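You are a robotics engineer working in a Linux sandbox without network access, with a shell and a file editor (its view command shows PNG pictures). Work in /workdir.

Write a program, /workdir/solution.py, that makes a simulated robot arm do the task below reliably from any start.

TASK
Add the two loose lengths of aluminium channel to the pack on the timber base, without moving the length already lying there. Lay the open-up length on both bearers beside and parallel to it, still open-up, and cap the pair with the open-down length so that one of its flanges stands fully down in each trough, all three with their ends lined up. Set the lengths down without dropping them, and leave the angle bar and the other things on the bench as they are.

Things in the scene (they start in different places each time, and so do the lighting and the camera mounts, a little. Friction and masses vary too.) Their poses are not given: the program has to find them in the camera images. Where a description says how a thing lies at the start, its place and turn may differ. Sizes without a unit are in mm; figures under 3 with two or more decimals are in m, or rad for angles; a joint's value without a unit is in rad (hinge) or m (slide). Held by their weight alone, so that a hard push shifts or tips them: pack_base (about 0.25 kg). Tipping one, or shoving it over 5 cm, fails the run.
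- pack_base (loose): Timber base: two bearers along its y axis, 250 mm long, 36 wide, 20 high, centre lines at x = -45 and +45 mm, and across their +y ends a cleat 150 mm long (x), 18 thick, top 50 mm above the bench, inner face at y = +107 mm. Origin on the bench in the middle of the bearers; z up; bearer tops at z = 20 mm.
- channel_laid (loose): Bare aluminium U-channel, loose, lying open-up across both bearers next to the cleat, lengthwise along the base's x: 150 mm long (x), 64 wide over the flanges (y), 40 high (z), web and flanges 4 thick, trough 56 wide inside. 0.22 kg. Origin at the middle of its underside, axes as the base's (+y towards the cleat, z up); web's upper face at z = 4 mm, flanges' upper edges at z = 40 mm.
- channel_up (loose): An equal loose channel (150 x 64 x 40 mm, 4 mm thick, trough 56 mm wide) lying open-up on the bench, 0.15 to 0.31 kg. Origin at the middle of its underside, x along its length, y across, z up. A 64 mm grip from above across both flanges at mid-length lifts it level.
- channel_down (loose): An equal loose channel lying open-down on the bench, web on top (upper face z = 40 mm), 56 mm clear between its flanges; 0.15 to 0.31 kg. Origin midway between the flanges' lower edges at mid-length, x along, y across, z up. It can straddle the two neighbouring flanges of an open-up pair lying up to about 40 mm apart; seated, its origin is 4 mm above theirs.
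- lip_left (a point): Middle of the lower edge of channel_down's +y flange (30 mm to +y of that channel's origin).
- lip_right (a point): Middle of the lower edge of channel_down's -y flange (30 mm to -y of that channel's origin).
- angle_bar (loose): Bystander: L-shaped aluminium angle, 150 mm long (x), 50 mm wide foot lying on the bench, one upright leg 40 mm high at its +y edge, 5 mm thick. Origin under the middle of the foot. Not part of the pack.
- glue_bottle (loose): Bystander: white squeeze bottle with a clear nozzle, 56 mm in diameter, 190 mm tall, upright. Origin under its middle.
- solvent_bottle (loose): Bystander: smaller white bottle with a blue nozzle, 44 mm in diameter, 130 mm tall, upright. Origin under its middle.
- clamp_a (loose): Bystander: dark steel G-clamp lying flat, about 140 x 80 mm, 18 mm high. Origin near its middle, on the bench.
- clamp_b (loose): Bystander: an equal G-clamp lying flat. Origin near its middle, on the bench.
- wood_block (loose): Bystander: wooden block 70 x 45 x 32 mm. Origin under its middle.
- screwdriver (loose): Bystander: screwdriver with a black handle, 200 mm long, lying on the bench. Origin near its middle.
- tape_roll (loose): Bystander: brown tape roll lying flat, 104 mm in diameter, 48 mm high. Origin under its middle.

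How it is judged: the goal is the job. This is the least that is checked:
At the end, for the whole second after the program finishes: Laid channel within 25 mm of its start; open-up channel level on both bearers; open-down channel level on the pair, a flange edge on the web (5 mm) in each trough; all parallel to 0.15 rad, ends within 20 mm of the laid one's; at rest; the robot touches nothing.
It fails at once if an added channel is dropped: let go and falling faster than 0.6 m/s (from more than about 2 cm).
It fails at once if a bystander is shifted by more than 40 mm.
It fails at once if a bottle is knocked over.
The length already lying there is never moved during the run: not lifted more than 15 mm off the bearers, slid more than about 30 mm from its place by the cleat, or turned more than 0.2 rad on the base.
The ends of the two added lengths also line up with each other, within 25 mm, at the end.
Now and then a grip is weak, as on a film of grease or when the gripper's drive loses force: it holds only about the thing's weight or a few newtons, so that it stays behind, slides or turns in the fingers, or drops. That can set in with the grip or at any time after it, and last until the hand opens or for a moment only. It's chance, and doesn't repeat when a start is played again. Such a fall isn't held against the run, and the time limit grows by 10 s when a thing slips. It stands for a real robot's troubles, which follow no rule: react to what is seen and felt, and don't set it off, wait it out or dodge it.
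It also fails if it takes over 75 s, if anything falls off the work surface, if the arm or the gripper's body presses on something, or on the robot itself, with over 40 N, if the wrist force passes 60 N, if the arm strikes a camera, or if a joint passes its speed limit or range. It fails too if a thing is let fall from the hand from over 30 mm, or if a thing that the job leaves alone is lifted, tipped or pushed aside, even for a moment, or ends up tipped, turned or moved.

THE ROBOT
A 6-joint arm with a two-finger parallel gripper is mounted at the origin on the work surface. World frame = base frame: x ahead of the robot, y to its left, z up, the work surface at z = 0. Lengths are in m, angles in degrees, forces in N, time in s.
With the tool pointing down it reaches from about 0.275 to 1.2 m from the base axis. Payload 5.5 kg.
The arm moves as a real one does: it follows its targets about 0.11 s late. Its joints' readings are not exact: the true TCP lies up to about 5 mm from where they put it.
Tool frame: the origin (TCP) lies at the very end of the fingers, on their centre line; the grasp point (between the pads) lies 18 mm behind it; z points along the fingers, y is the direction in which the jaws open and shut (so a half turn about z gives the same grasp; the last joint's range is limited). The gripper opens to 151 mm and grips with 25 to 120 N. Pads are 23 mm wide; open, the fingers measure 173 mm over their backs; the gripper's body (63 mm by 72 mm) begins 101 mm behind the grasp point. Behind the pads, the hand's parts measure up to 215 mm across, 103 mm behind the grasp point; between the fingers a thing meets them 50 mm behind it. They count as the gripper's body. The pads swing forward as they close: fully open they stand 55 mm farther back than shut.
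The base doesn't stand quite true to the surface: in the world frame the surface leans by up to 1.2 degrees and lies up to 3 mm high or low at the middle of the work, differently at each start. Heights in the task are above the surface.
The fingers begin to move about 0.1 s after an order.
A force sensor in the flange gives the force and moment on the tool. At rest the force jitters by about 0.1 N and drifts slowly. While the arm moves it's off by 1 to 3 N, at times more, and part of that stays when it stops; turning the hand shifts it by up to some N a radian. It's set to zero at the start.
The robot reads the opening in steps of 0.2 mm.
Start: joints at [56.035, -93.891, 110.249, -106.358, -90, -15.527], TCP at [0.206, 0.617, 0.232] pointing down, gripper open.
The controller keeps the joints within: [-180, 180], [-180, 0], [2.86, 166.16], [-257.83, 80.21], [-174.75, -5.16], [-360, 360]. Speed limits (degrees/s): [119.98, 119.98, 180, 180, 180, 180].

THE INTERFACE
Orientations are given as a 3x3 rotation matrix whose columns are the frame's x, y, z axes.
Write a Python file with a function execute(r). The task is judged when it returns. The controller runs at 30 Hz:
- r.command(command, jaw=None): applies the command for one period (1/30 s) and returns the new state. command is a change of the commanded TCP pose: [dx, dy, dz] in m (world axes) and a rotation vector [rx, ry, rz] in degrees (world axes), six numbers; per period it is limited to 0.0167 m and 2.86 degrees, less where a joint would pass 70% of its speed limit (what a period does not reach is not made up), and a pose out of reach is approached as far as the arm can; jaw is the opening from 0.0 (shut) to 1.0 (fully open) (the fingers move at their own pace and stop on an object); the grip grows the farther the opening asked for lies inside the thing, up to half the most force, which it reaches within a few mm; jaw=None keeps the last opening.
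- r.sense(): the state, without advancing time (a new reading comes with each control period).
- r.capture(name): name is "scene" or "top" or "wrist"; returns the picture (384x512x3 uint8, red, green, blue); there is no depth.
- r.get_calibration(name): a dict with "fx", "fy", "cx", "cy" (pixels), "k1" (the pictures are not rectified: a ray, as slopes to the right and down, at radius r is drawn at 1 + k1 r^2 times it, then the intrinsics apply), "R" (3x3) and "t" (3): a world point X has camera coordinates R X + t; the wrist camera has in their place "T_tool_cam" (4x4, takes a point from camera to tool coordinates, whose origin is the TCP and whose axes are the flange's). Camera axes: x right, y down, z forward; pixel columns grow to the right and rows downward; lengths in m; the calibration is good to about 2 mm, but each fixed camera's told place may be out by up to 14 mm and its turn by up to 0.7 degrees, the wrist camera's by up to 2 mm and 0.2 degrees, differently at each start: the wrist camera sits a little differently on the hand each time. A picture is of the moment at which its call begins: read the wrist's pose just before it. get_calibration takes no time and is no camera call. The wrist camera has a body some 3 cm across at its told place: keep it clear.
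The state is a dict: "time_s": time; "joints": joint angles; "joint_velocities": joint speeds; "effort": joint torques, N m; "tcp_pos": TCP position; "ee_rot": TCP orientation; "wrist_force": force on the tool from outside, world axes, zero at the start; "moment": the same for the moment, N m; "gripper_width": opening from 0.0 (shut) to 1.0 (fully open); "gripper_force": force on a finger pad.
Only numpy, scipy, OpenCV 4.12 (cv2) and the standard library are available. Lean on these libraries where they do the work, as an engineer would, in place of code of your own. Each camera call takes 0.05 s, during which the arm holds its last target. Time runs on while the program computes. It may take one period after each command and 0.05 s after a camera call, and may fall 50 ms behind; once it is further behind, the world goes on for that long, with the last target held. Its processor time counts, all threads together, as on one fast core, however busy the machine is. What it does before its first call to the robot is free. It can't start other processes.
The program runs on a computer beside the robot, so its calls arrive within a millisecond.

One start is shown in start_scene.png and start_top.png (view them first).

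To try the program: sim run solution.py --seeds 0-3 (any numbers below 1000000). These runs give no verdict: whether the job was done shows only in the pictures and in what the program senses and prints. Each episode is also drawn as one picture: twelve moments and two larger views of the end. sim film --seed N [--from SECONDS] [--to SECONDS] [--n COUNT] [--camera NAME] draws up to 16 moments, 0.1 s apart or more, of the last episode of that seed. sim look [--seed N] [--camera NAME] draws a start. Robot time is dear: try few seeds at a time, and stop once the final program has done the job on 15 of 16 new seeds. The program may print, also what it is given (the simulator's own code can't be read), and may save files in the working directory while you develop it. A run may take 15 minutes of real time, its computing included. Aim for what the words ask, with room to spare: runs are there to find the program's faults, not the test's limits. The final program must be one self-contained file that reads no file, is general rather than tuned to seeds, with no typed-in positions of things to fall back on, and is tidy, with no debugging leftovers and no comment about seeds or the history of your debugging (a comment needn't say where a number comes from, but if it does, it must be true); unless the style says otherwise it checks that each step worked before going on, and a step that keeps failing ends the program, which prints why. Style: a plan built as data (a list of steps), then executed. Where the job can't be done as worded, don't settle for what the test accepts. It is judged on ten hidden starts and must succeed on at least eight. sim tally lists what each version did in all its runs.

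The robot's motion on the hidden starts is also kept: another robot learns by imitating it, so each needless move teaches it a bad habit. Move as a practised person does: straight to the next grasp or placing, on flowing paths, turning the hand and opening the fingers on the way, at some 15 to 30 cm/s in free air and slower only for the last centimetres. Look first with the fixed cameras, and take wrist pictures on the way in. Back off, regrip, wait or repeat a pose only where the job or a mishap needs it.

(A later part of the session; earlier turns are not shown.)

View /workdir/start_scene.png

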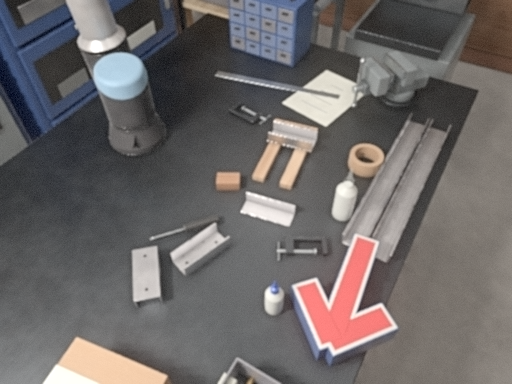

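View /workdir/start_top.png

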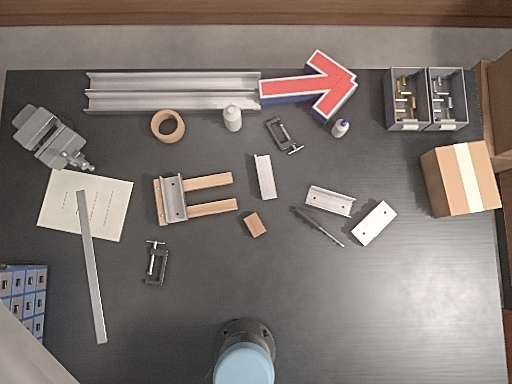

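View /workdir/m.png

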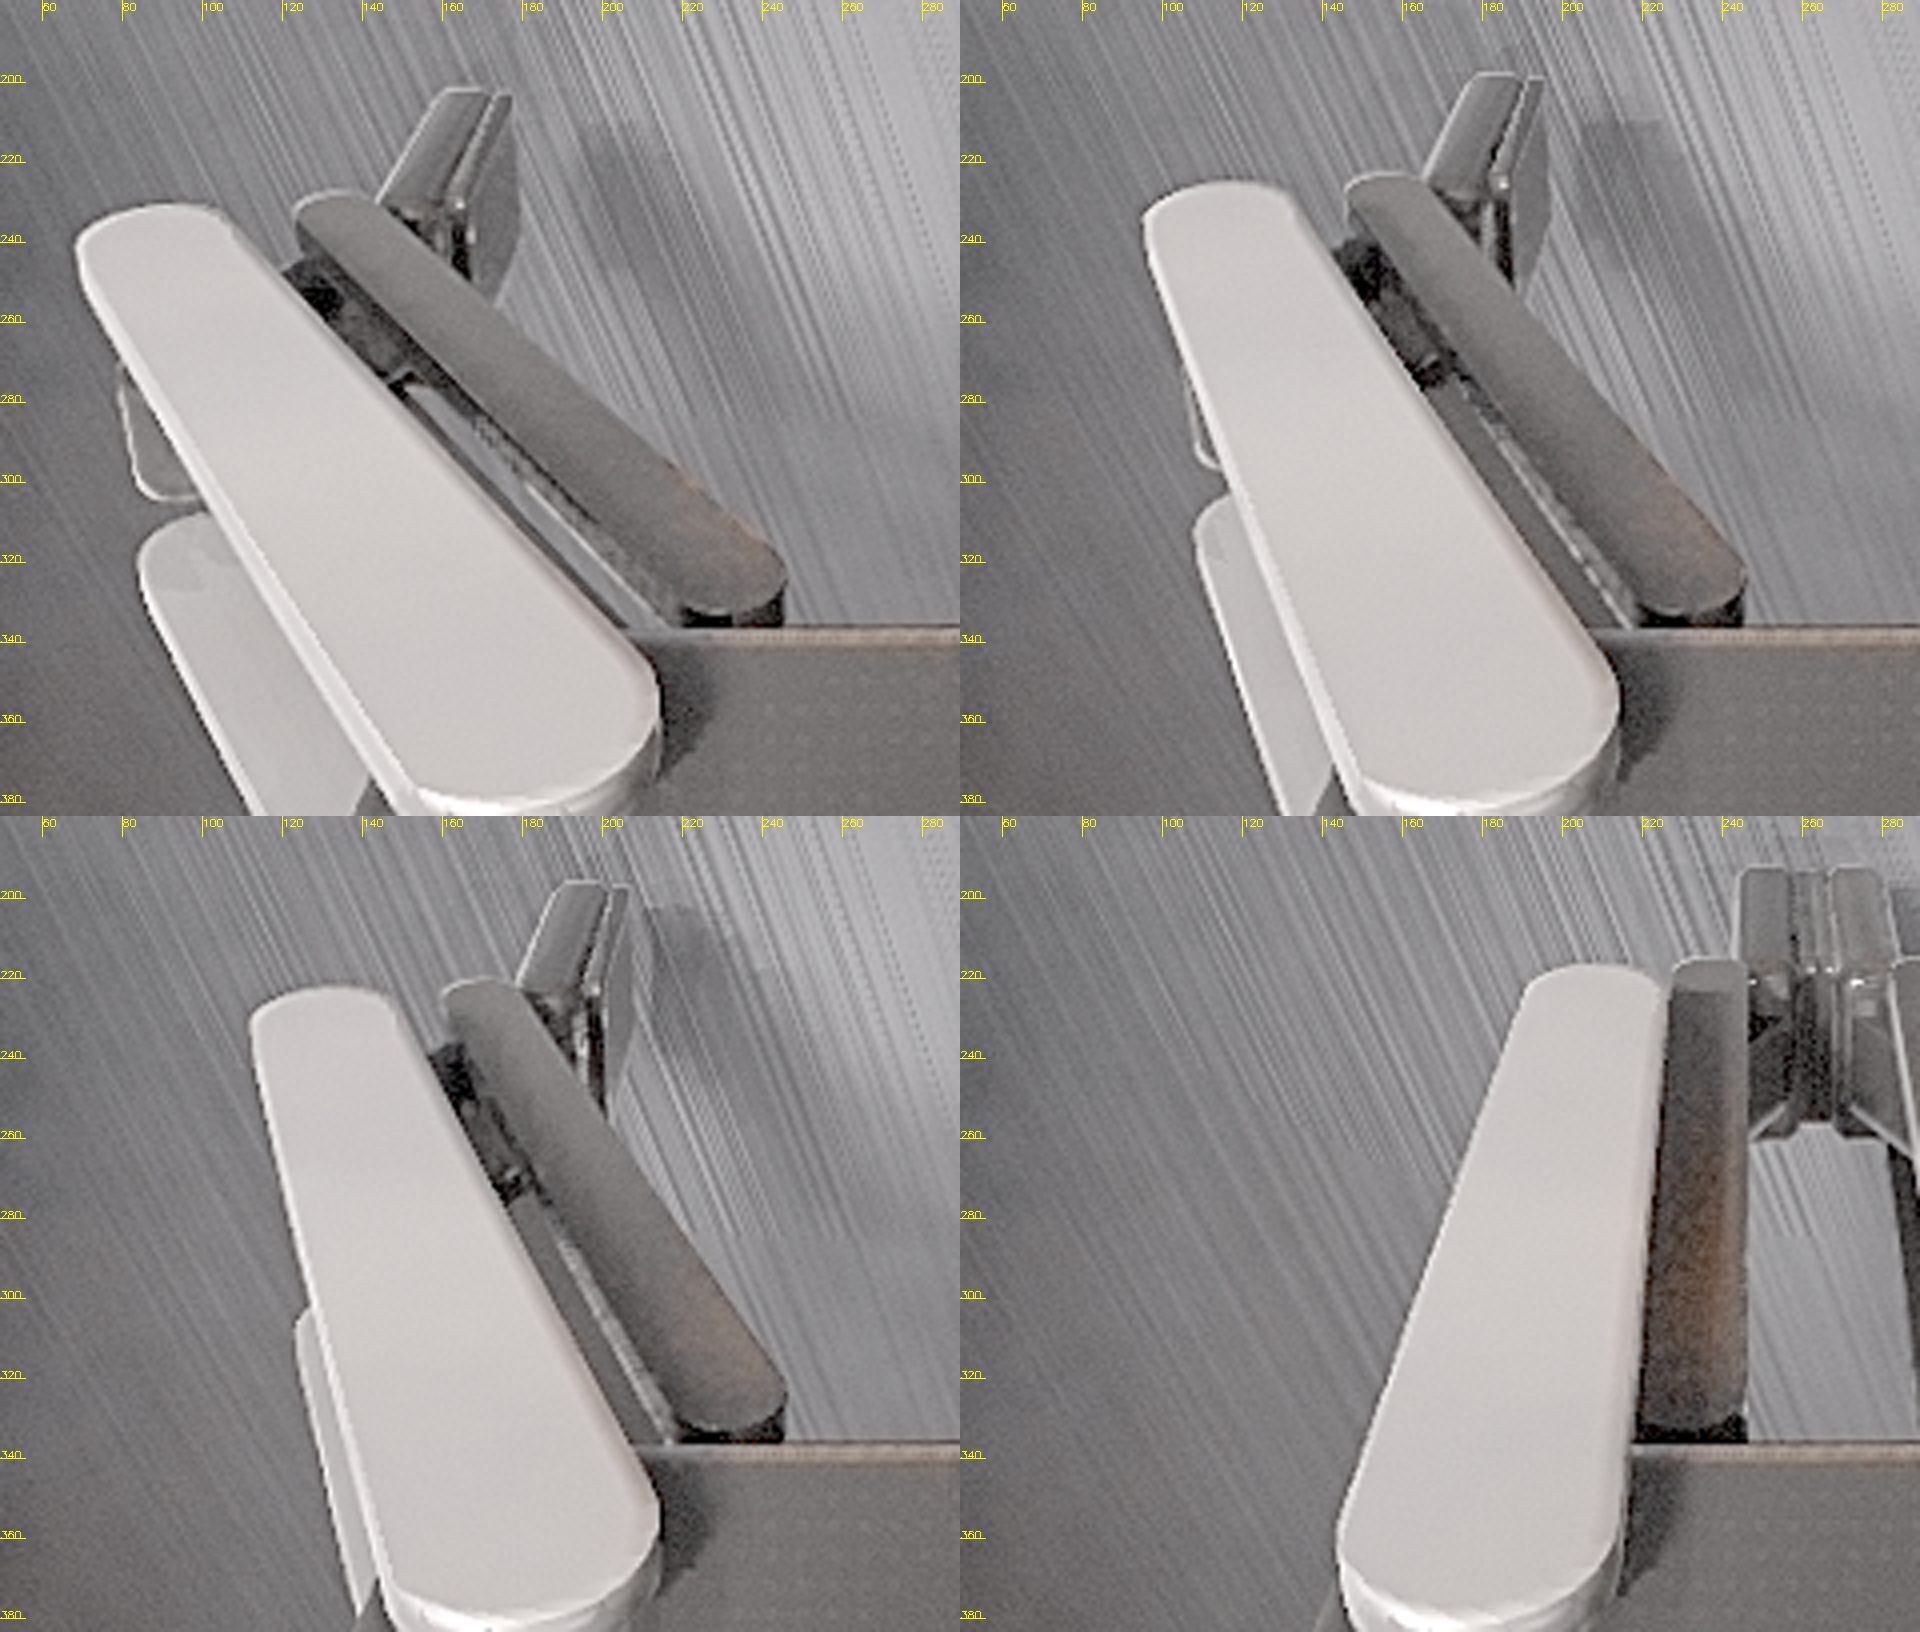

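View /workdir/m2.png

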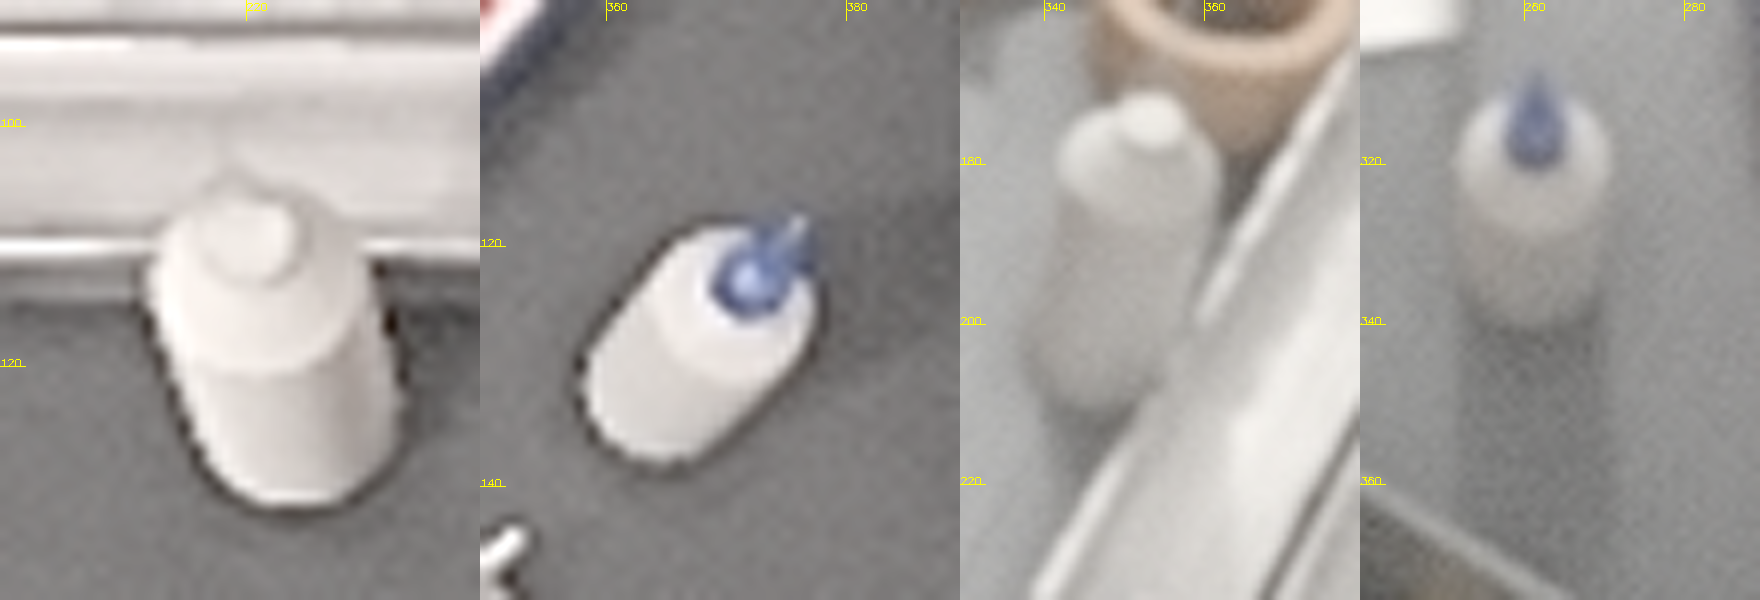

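```bash
cd /workdir; cat > vis.py <<'E'
import itertools
from dataclasses import dataclass, field

import cv2
import numpy as np
from scipy.spatial.transform import Rotation

cv2.setNumThreads(1)

# ---------------------------------------------------------------- sizes (m)

LENGTH, WIDTH, HEIGHT, WALL = 0.150, 0.064, 0.040, 0.004
HOLE_X, HOLE_R = 0.050, 0.0045          # the two dark holes in a channel's web
BEARER_TOP, BEARER_X = 0.020, 0.045
BOTTLES = ((0.028, 0.115, 0.190), (0.022, 0.080, 0.130))   # radius, shoulder, tip
STROKE, LINK = 0.151, 0.080             # full opening; length of a finger's swinging link
FINGER = 0.011                          # thickness of a finger
DOWN = np.diag([1.0, -1.0, -1.0, 1.0])  # half a turn about x
HALF_TURN = np.diag([-1.0, -1.0, 1.0, 1.0])


# ---------------------------------------------------------------- geometry

def pose(xyz=(0, 0, 0), yaw=0.0, pitch=0.0, roll=0.0):
    T = np.eye(4)
    T[:3, :3] = Rotation.from_euler("ZYX", [yaw, pitch, roll]).as_matrix()
    T[:3, 3] = xyz
    return T


def coords(T):
    """x, y, z, yaw, pitch, roll of a pose."""
    return np.r_[T[:3, 3], Rotation.from_matrix(T[:3, :3]).as_euler("ZYX")]


def apply(T, points):
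    return np.asarray(points) @ T[:3, :3].T + T[:3, 3]


inv = np.linalg.inv


def wrap(angle, period=2 * np.pi):
    return (angle + period / 2) % period - period / 2


def retraction(opening):
    """How far behind the TCP the fingertips stand at this opening."""
    return LINK - np.sqrt(LINK ** 2 - (opening / 2) ** 2)


class Shape:
    """A channel lying one way up: its plates, and the outline of its bright, upward faces."""

    def __init__(self, open_up):
        x, y, inner = LENGTH / 2, WIDTH / 2, WIDTH / 2 - WALL
        web = (0.0, WALL) if open_up else (HEIGHT - WALL, HEIGHT)
        self.hole_z = web[1]
        self.boxes = np.array([[(-x, -y, web[0]), (x, y, web[1])],
                               [(-x, -y, 0), (x, -inner, HEIGHT)],
                               [(-x, inner, 0), (x, y, HEIGHT)]])
        rows = []       # point, direction along the edge, direction off the bright face
        for s in (-1, 1):
            rows += [((u, s * y, HEIGHT), (1, 0, 0), (0, s, 0)) for u in np.linspace(-0.07, 0.07, 20)]
            rows += [((s * x, v, self.hole_z), (0, 1, 0), (s, 0, 0)) for v in np.linspace(-0.025, 0.025, 12)]
            for a in np.arange(8) * np.pi / 4:
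                c, n = np.cos(a), np.sin(a)
                rows.append(((s * HOLE_X + HOLE_R * c, HOLE_R * n, self.hole_z), (-n, c, 0), (-c, -n, 0)))
            for t in (-1, 1):
                rows.append(((s * x, t * (y - WALL / 2), HEIGHT), (0, 1, 0), (s, 0, 0)))
                if open_up:
                    rows += [((s * x, t * inner, z), (0, 0, 1), (s, 0, 0)) for z in np.linspace(0.010, 0.035, 4)]
        self.points, self.along, self.outward = np.array(rows, float).transpose(1, 0, 2)
        self.on_hole = np.hypot(np.abs(self.points[:, 0]) - HOLE_X, self.points[:, 1]) < 2 * HOLE_R
        self.lift = np.where(self.along[:, 2:] == 0, [0, 0, 1.0], self.points * [0, -1 / inner, 0])


OPEN_UP, OPEN_DOWN = Shape(True), Shape(False)


def hidden_by(shape, T, eye, points):
    """Which points the channel hides from the eye."""
    back = inv(T)
    p = apply(back, points)[:, None, None]
    d = apply(back, eye) - p
    t = (shape.boxes - p) / np.where(np.abs(d) < 1e-9, 1e-9, d)
    enter, leave = t.min(2).max(2), t.max(2).min(2)
    return ((enter < leave) & (leave > 0)).any(1)


# ---------------------------------------------------------------- vision

class View:
    """A camera at a known pose, with its picture once one is taken."""

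    def __init__(self, cal, tool=None, opening=None):
        self.K = np.array([[cal["fx"], 0, cal["cx"]], [0, cal["fy"], cal["cy"]], [0, 0, 1]])
        self.dist = np.array([cal["k1"], 0, 0, 0])
        self.free = np.ones((384, 512), np.uint8)
        if tool is None:
            self.to_cam = np.eye(4)
            self.to_cam[:3, :3], self.to_cam[:3, 3] = cal["R"], cal["t"]
        else:
            self.to_cam = inv(tool @ np.array(cal["T_tool_cam"]))
            self.mask_hand(tool, opening)
        self.eye = inv(self.to_cam)[:3, 3]

    def mask_hand(self, tool, opening):
        h, z = opening / 2, -retraction(opening)
        parts = [[(0.020, y, -0.128) for y in (-0.045, 0.045)] + [(0.020, y, -0.160) for y in (-0.045, 0.045)]]
        for s in (-1, 1):
            parts.append([(x, s * y, z - dz) for x in (-0.012, 0.012) for y in (h, h + FINGER) for dz in (0, 0.045)])
            parts.append([(0.016, s * (h + 0.003), z - 0.055), (0.023, s * (h + 0.032), z - 0.064),
                          (-0.023, s * (h + 0.034), z - 0.064), (0.016, s * 0.003, -0.128),
                          (-0.010, s * 0.045, -0.140)])
        for part in parts:
            hull = cv2.convexHull(self.project(apply(tool, part)).round().astype(np.int32))
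            cv2.fillConvexPoly(self.free, hull, 0)
        self.free = cv2.erode(self.free, np.ones((9, 9), np.uint8))

    def load(self, image):
        """Bare metal is bright in every colour, so the darkest colour sets it off from bench and timber."""
        self.image = image
        self.metal = np.minimum(np.minimum(image[..., 0], image[..., 1]), image[..., 2]).astype(np.float32)
        self.smooth = cv2.GaussianBlur(self.metal, (0, 0), 0.7)
        return self

    def project(self, points):
        c = apply(self.to_cam, points)
        ray = np.clip(c[..., :2] / np.maximum(c[..., 2:], 1e-3), -1.1, 1.1)
        ray = ray * (1 + self.dist[0] * (ray ** 2).sum(-1, keepdims=True))
        return ray * np.diag(self.K)[:2] + self.K[:2, 2]

    def on_level(self, pixels, z):
        """Where the rays through the pixels meet height z."""
        rays = cv2.undistortPoints(np.asarray(pixels, float).reshape(-1, 1, 2), self.K, self.dist)[:, 0]
        rays = np.c_[rays, np.ones(len(rays))] @ self.to_cam[:3, :3]
        return self.eye + rays * ((z - self.eye[2]) / rays[:, 2:])

    def sample(self, pixels, image=None):
        image = self.smooth if image is None else image
        return cv2.remap(image, pixels.astype(np.float32), None, cv2.INTER_LINEAR, borderMode=cv2.BORDER_REPLICATE)

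    def outline(self, shape, T, others=()):
        """The outline's points in sight: their indices, pixels and outward normals in the picture."""
        points = apply(T, shape.points)
        uv = self.project(points)
        along = self.project(apply(T, shape.points + 1e-3 * shape.along)) - uv
        outward = self.project(apply(T, shape.points + 1e-3 * shape.outward)) - uv
        stretch = np.linalg.norm(along, axis=1, keepdims=True)
        normal = along[:, ::-1] * [1, -1] / np.maximum(stretch, 1e-9)
        normal *= np.sign((normal * outward).sum(1, keepdims=True))
        u, v = np.clip(uv, 0, [511, 383]).round().astype(int).T
        seen = (u > 4) & (u < 507) & (v > 4) & (v < 379) & (self.free[v, u] > 0) & (stretch[:, 0] > 0.15 * stretch.max())
        seen &= ((shape.lift @ T[:3, :3].T) * (self.eye - points)).sum(1) > 0
        lifted = apply(T, shape.points + 2e-4 * shape.lift)
        for other_shape, other_T in ((shape, T), *others):
            seen &= ~hidden_by(other_shape, other_T, self.eye, lifted)
        index = np.flatnonzero(seen)
        return index, uv[index], normal[index]

    def contrast(self, uv, normal, reach=1.0):
        """From -1 to 1: how clearly it is brighter inside an edge than outside."""
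        inside, outside = self.sample(uv - reach * normal), self.sample(uv + reach * normal)
        return np.clip((inside - outside) / 30.0, -1, 1)


MIN_POINTS = 30


def align(view, shape, T, radius, others=()):
    """Slides the channel, level, by up to the radius to where its outline suits the picture best."""
    index, uv, normal = view.outline(shape, T, others)
    if len(index) < MIN_POINTS:
        return T
    centre = T[:3, 3] + [0, 0, HEIGHT / 2]
    pixel = view.project(centre)
    scale = view.K[0, 0] / np.linalg.norm(centre - view.eye)
    steps = np.arange(-int(radius * scale / 3), int(radius * scale / 3) + 1) * 3.0
    shifts = np.stack(np.meshgrid(steps, steps), -1).reshape(-1, 2)
    scores = view.contrast((uv + shifts[:, None]).astype(np.float32), normal.astype(np.float32), 2.5).mean(1)
    T = T.copy()
    T[:3, 3] += view.on_level(pixel + shifts[scores.argmax()], centre[2])[0] - centre
    return T


def refine(view, shape, T, sigma, others=(), reaches=(6, 4, 2.5, 2), prior=None):
    """Fits the outline to the picture's edges. Returns the pose and its score from 0 to 1.

    sigma is the doubt about the prior pose: shifts along, then turns about, the channel's own axes.
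    """
    prior = T if prior is None else prior
    stiffness = np.diag(1 / np.square(sigma))
    for reach in reaches:
        index, uv, normal = view.outline(shape, T, others)
        if len(index) < MIN_POINTS:
            return T, 0.0
        offsets = np.arange(-reach - 1, reach + 1.01, 0.5)
        profile = view.sample(uv[:, None] + offsets[:, None] * normal[:, None])
        slope = profile[:, :-2] - profile[:, 2:]
        peak = (slope[:, 1:-1] * np.exp(-0.5 * (offsets[2:-2] / reach) ** 2)
                * ((slope[:, 1:-1] >= slope[:, :-2]) & (slope[:, 1:-1] >= slope[:, 2:]))).argmax(1) + 1
        a, b, c = (slope[np.arange(len(peak)), peak + k] for k in (-1, 0, 1))
        error = offsets[peak + 1] + np.clip(0.25 * (c - a) / np.maximum(2 * b - a - c, 1e-3), -0.5, 0.5)
        trust = np.clip((b - 4) / 16, 0, 1)

        in_cam = view.to_cam @ T
        R = in_cam[:3, :3]
        jac = cv2.projectPoints(shape.points[index] @ R.T, np.zeros(3), in_cam[:3, 3].copy(), view.K, view.dist)[1]
        jac = np.einsum("ni,nij->nj", normal, jac[:, :6].reshape(-1, 2, 6))
        jac = np.c_[jac[:, 3:] @ R, jac[:, :3] @ R]
        away = inv(T) @ prior
        pull = np.r_[away[:3, 3], cv2.Rodrigues(away[:3, :3])[0][:, 0]]
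        step = np.zeros(6)
        for width in np.geomspace(reach, 0.5, 5):
            weight = trust / (1 + ((error - jac @ step) / width) ** 2) ** 2
            step = np.linalg.solve(jac.T * weight @ jac + stiffness, jac.T @ (weight * error) + stiffness @ pull)
        move = np.eye(4)
        move[:3, :3], move[:3, 3] = cv2.Rodrigues(step[3:])[0], step[:3]
        T = T @ move
    return T, float(np.mean(trust * np.exp(-0.5 * ((error - jac @ step) / 0.8) ** 2)))


def find_holes(view):
    """Pixels of small dark spots that have bright metal all round them."""
    scale = view.K[0, 0] / view.eye[2]
    radius = HOLE_R * scale
    spots = cv2.GaussianBlur(view.metal, (0, 0), 1.3 * radius) - cv2.GaussianBlur(view.metal, (0, 0), 0.6 * radius)
    v, u = np.nonzero((spots == cv2.dilate(spots, np.ones((5, 5)))) & (spots > 6) & (view.free > 0))
    if not len(u):
        return np.zeros((0, 2))
    uv = np.c_[u, v].astype(float)
    angles = np.arange(12) * np.pi / 6
    ring = view.sample(uv[:, None] + (1.4 * radius + 1) * np.c_[np.cos(angles), np.sin(angles)])
    depth = ring.min(1) - view.smooth[v, u]
    best = np.argsort(-depth)[:30]
    return uv[best[depth[best] > 12]]


def hole_pairs(view, holes, shape, z, slack):
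    """Level poses at height z that put the channel's holes on two of the spots."""
    if len(holes) < 2:
        return
    for a, b in itertools.combinations(view.on_level(holes, z + shape.hole_z), 2):
        if abs(np.linalg.norm(a - b) - 2 * HOLE_X) < slack:
            yield pose(np.r_[(a + b)[:2] / 2, z], np.arctan2(*(b - a)[1::-1]))


def timber_beside(view, T):
    """Share of timber colour where the bearers would run out on the channel's -y side."""
    points = [(x, y, 0) for x in (-BEARER_X, BEARER_X) for y in np.linspace(-0.17, -0.07, 10)]
    red, green, blue = view.sample(view.project(apply(T, points))[None], view.image)[0].astype(float).T
    return np.mean((red > 1.12 * blue + 5) & (green > blue) & (red > 110))


def find_bottle(view, radius, shoulder, taken):
    """Foot of the best match to a white upright cylinder, away from the places taken."""
    white = cv2.erode(view.smooth, np.ones((5, 5)))
    v, u = np.nonzero(white > 95)
    feet = view.on_level(np.c_[u, v], shoulder / 2)[:, :2]
    return feet
E
cat > t1.py <<'E'
from vis import *
import pickle,time
np.set_printoptions(precision=2,suppress=True,linewidth=150)
D=pickle.load(open('data/probe0.pk','rb'))
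def show(T): c=coords(T); return np.r_[c[:3]*1e3,np.degrees(c[3:])]
def draw(v,items,f=2):
    a=v.image[...,::-1].copy(); a[v.free==0]//=2
    a=cv2.resize(a,None,fx=f,fy=f,interpolation=cv2.INTER_CUBIC)
    for sh,T in items:
        for p in v.outline(sh,T)[1]: cv2.circle(a,tuple(((p+.5)*f-.5).round().astype(int)),1,(0,0,255),-1)
    return a
if __name__=='__main__':
  top=View(D['cal']['top']).load(D['top'])
  h=find_holes(top);print(len(h))
  C=[]
  for sh,z in ((OPEN_UP,0.0),(OPEN_DOWN,0),(OPEN_UP,0.02)):
    for T in hole_pairs(top,h,sh,z,0.01):
        T,s=refine(top,sh,T,[.01,.01,.004,.01,.01,.1],reaches=(2,1.5))
        print(sh is OPEN_UP,z,show(T),round(s,2),timber_beside(top,T),timber_beside(top,T@HALF_TURN))
        if s>.5:C.append((s,sh,z,T))
  laid=max((c for c in C if c[2]>0 and c[3][1,3]>.2),key=lambda c:c[0]);dn=max((c for c in C if c[1] is OPEN_DOWN),key=lambda c:c[0]);up=max((c for c in C if c[1] is OPEN_UP and c[2]==0 and c[3][1,3]<0),key=lambda c:c[0])
  ims=[]
  for nm,c in (('laid',laid),('dn',dn),('up',up)):
   for i,(s,im) in enumerate(D['shots'][:12]):
    tool=np.eye(4);tool[:3,:3]=s['ee_rot'];tool[:3,3]=s['tcp_pos']
    t0=time.process_time()
    v=View(D['cal']['wrist'],tool,s['gripper_width']*STROKE).load(im)
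    n=len(v.outline(c[1],c[3])[0])
    if n<30: continue
    T=align(v,c[1],c[3],0.035);T,sc=refine(v,c[1],T,[.01,.01,.01,.03,.03,.1])
    print(nm,i,n,show(T),round(sc,2),round(time.process_time()-t0,4))
    if i in(0,3,6,9,11): ims.append(draw(v,[(c[1],T)]))
  cv2.imwrite('m.png',np.vstack([np.hstack(ims[0:2]),np.hstack(ims[-3:-1]),np.hstack([ims[-1],ims[-4]])]))
E
OMP_NUM_THREADS=1 python3 t1.py
```

View /workdir/m.png

```text
30
True 0.0 [470.07 -56.74   0.65  82.01  -0.03  -0.05] 0.7 0.0 0.0
True 0.0 [579.88 275.76   1.36 -10.45  -0.06   0.1 ] 0.82 1.0 0.1
True 0.0 [ 604.33 -306.13    1.37  128.15    0.07    0.01] 0.93 0.0 0.0
True 0.0 [593.77 299.63  -0.13 140.56  -0.     0.02] 0.3 0.05 0.15
False 0 [469.29 -61.01   1.68  82.28  -0.01  -0.03] 0.9 0.0 0.0
False 0 [573.03 266.03   0.26  -9.54  -0.01   0.01] 0.58 1.0 0.2
False 0 [ 597.57 -298.25   -0.41  128.47   -0.12   -0.01] 0.82 0.0 0.0
False 0 [584.33 288.5   -0.15 141.63   0.01   0.  ] 0.33 0.1 0.2
True 0.02 [466.96 -60.48  20.64  82.32   0.01  -0.03] 0.77 0.0 0.0
True 0.02 [575.93 269.87  21.23 -10.07  -0.08   0.09] 0.92 1.0 0.1
True 0.02 [ 599.88 -302.24   19.61  128.14   -0.12    0.02] 0.95 0.0 0.0
True 0.02 [588.54 293.61  19.71 141.16   0.01   0.02] 0.3 0.05 0.15
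laid 0 86 [571.48 264.38  28.01  -8.87  -0.41   0.52] 0.93 0.0076
laid 1 90 [571.39 264.07  27.67  -8.84  -0.6    0.35] 0.95 0.0058
laid 2 91 [570.88 264.04  28.47  -8.87  -0.44   0.5 ] 0.94 0.0051
laid 3 75 [570.68 263.35  27.92  -9.    -0.34   0.14] 0.93 0.0048
laid 4 43 [570.38 263.23  28.08  -8.97  -0.15   0.36] 0.96 0.0046
dn 4 39 [467.01 -65.32   6.86  82.54   0.04  -0.03] 0.92 0.004
dn 5 51 [466.84 -65.88   7.53  82.94   0.07   0.18] 0.96 0.0043
dn 6 84 [466.1  -66.7    6.32  82.76  -0.14  -0.06] 0.97 0.005
dn 7 84 [465.24 -67.12   5.45  82.82  -0.23   0.1 ] 0.96 0.0056
dn 8 84 [465.24 -67.22   5.16  82.83  -0.38   0.01] 0.96 0.0053
dn 10 48 [465.55 -66.42   4.51  82.7    0.06  -0.05] 0.94 0.0048
dn 11 39 [465.73 -66.31   4.11  82.77   0.05   0.39] 0.96 0.005
up 9 92 [ 600.69 -312.15    2.05  128.71   -0.07   -0.1 ] 0.94 0.0048
```

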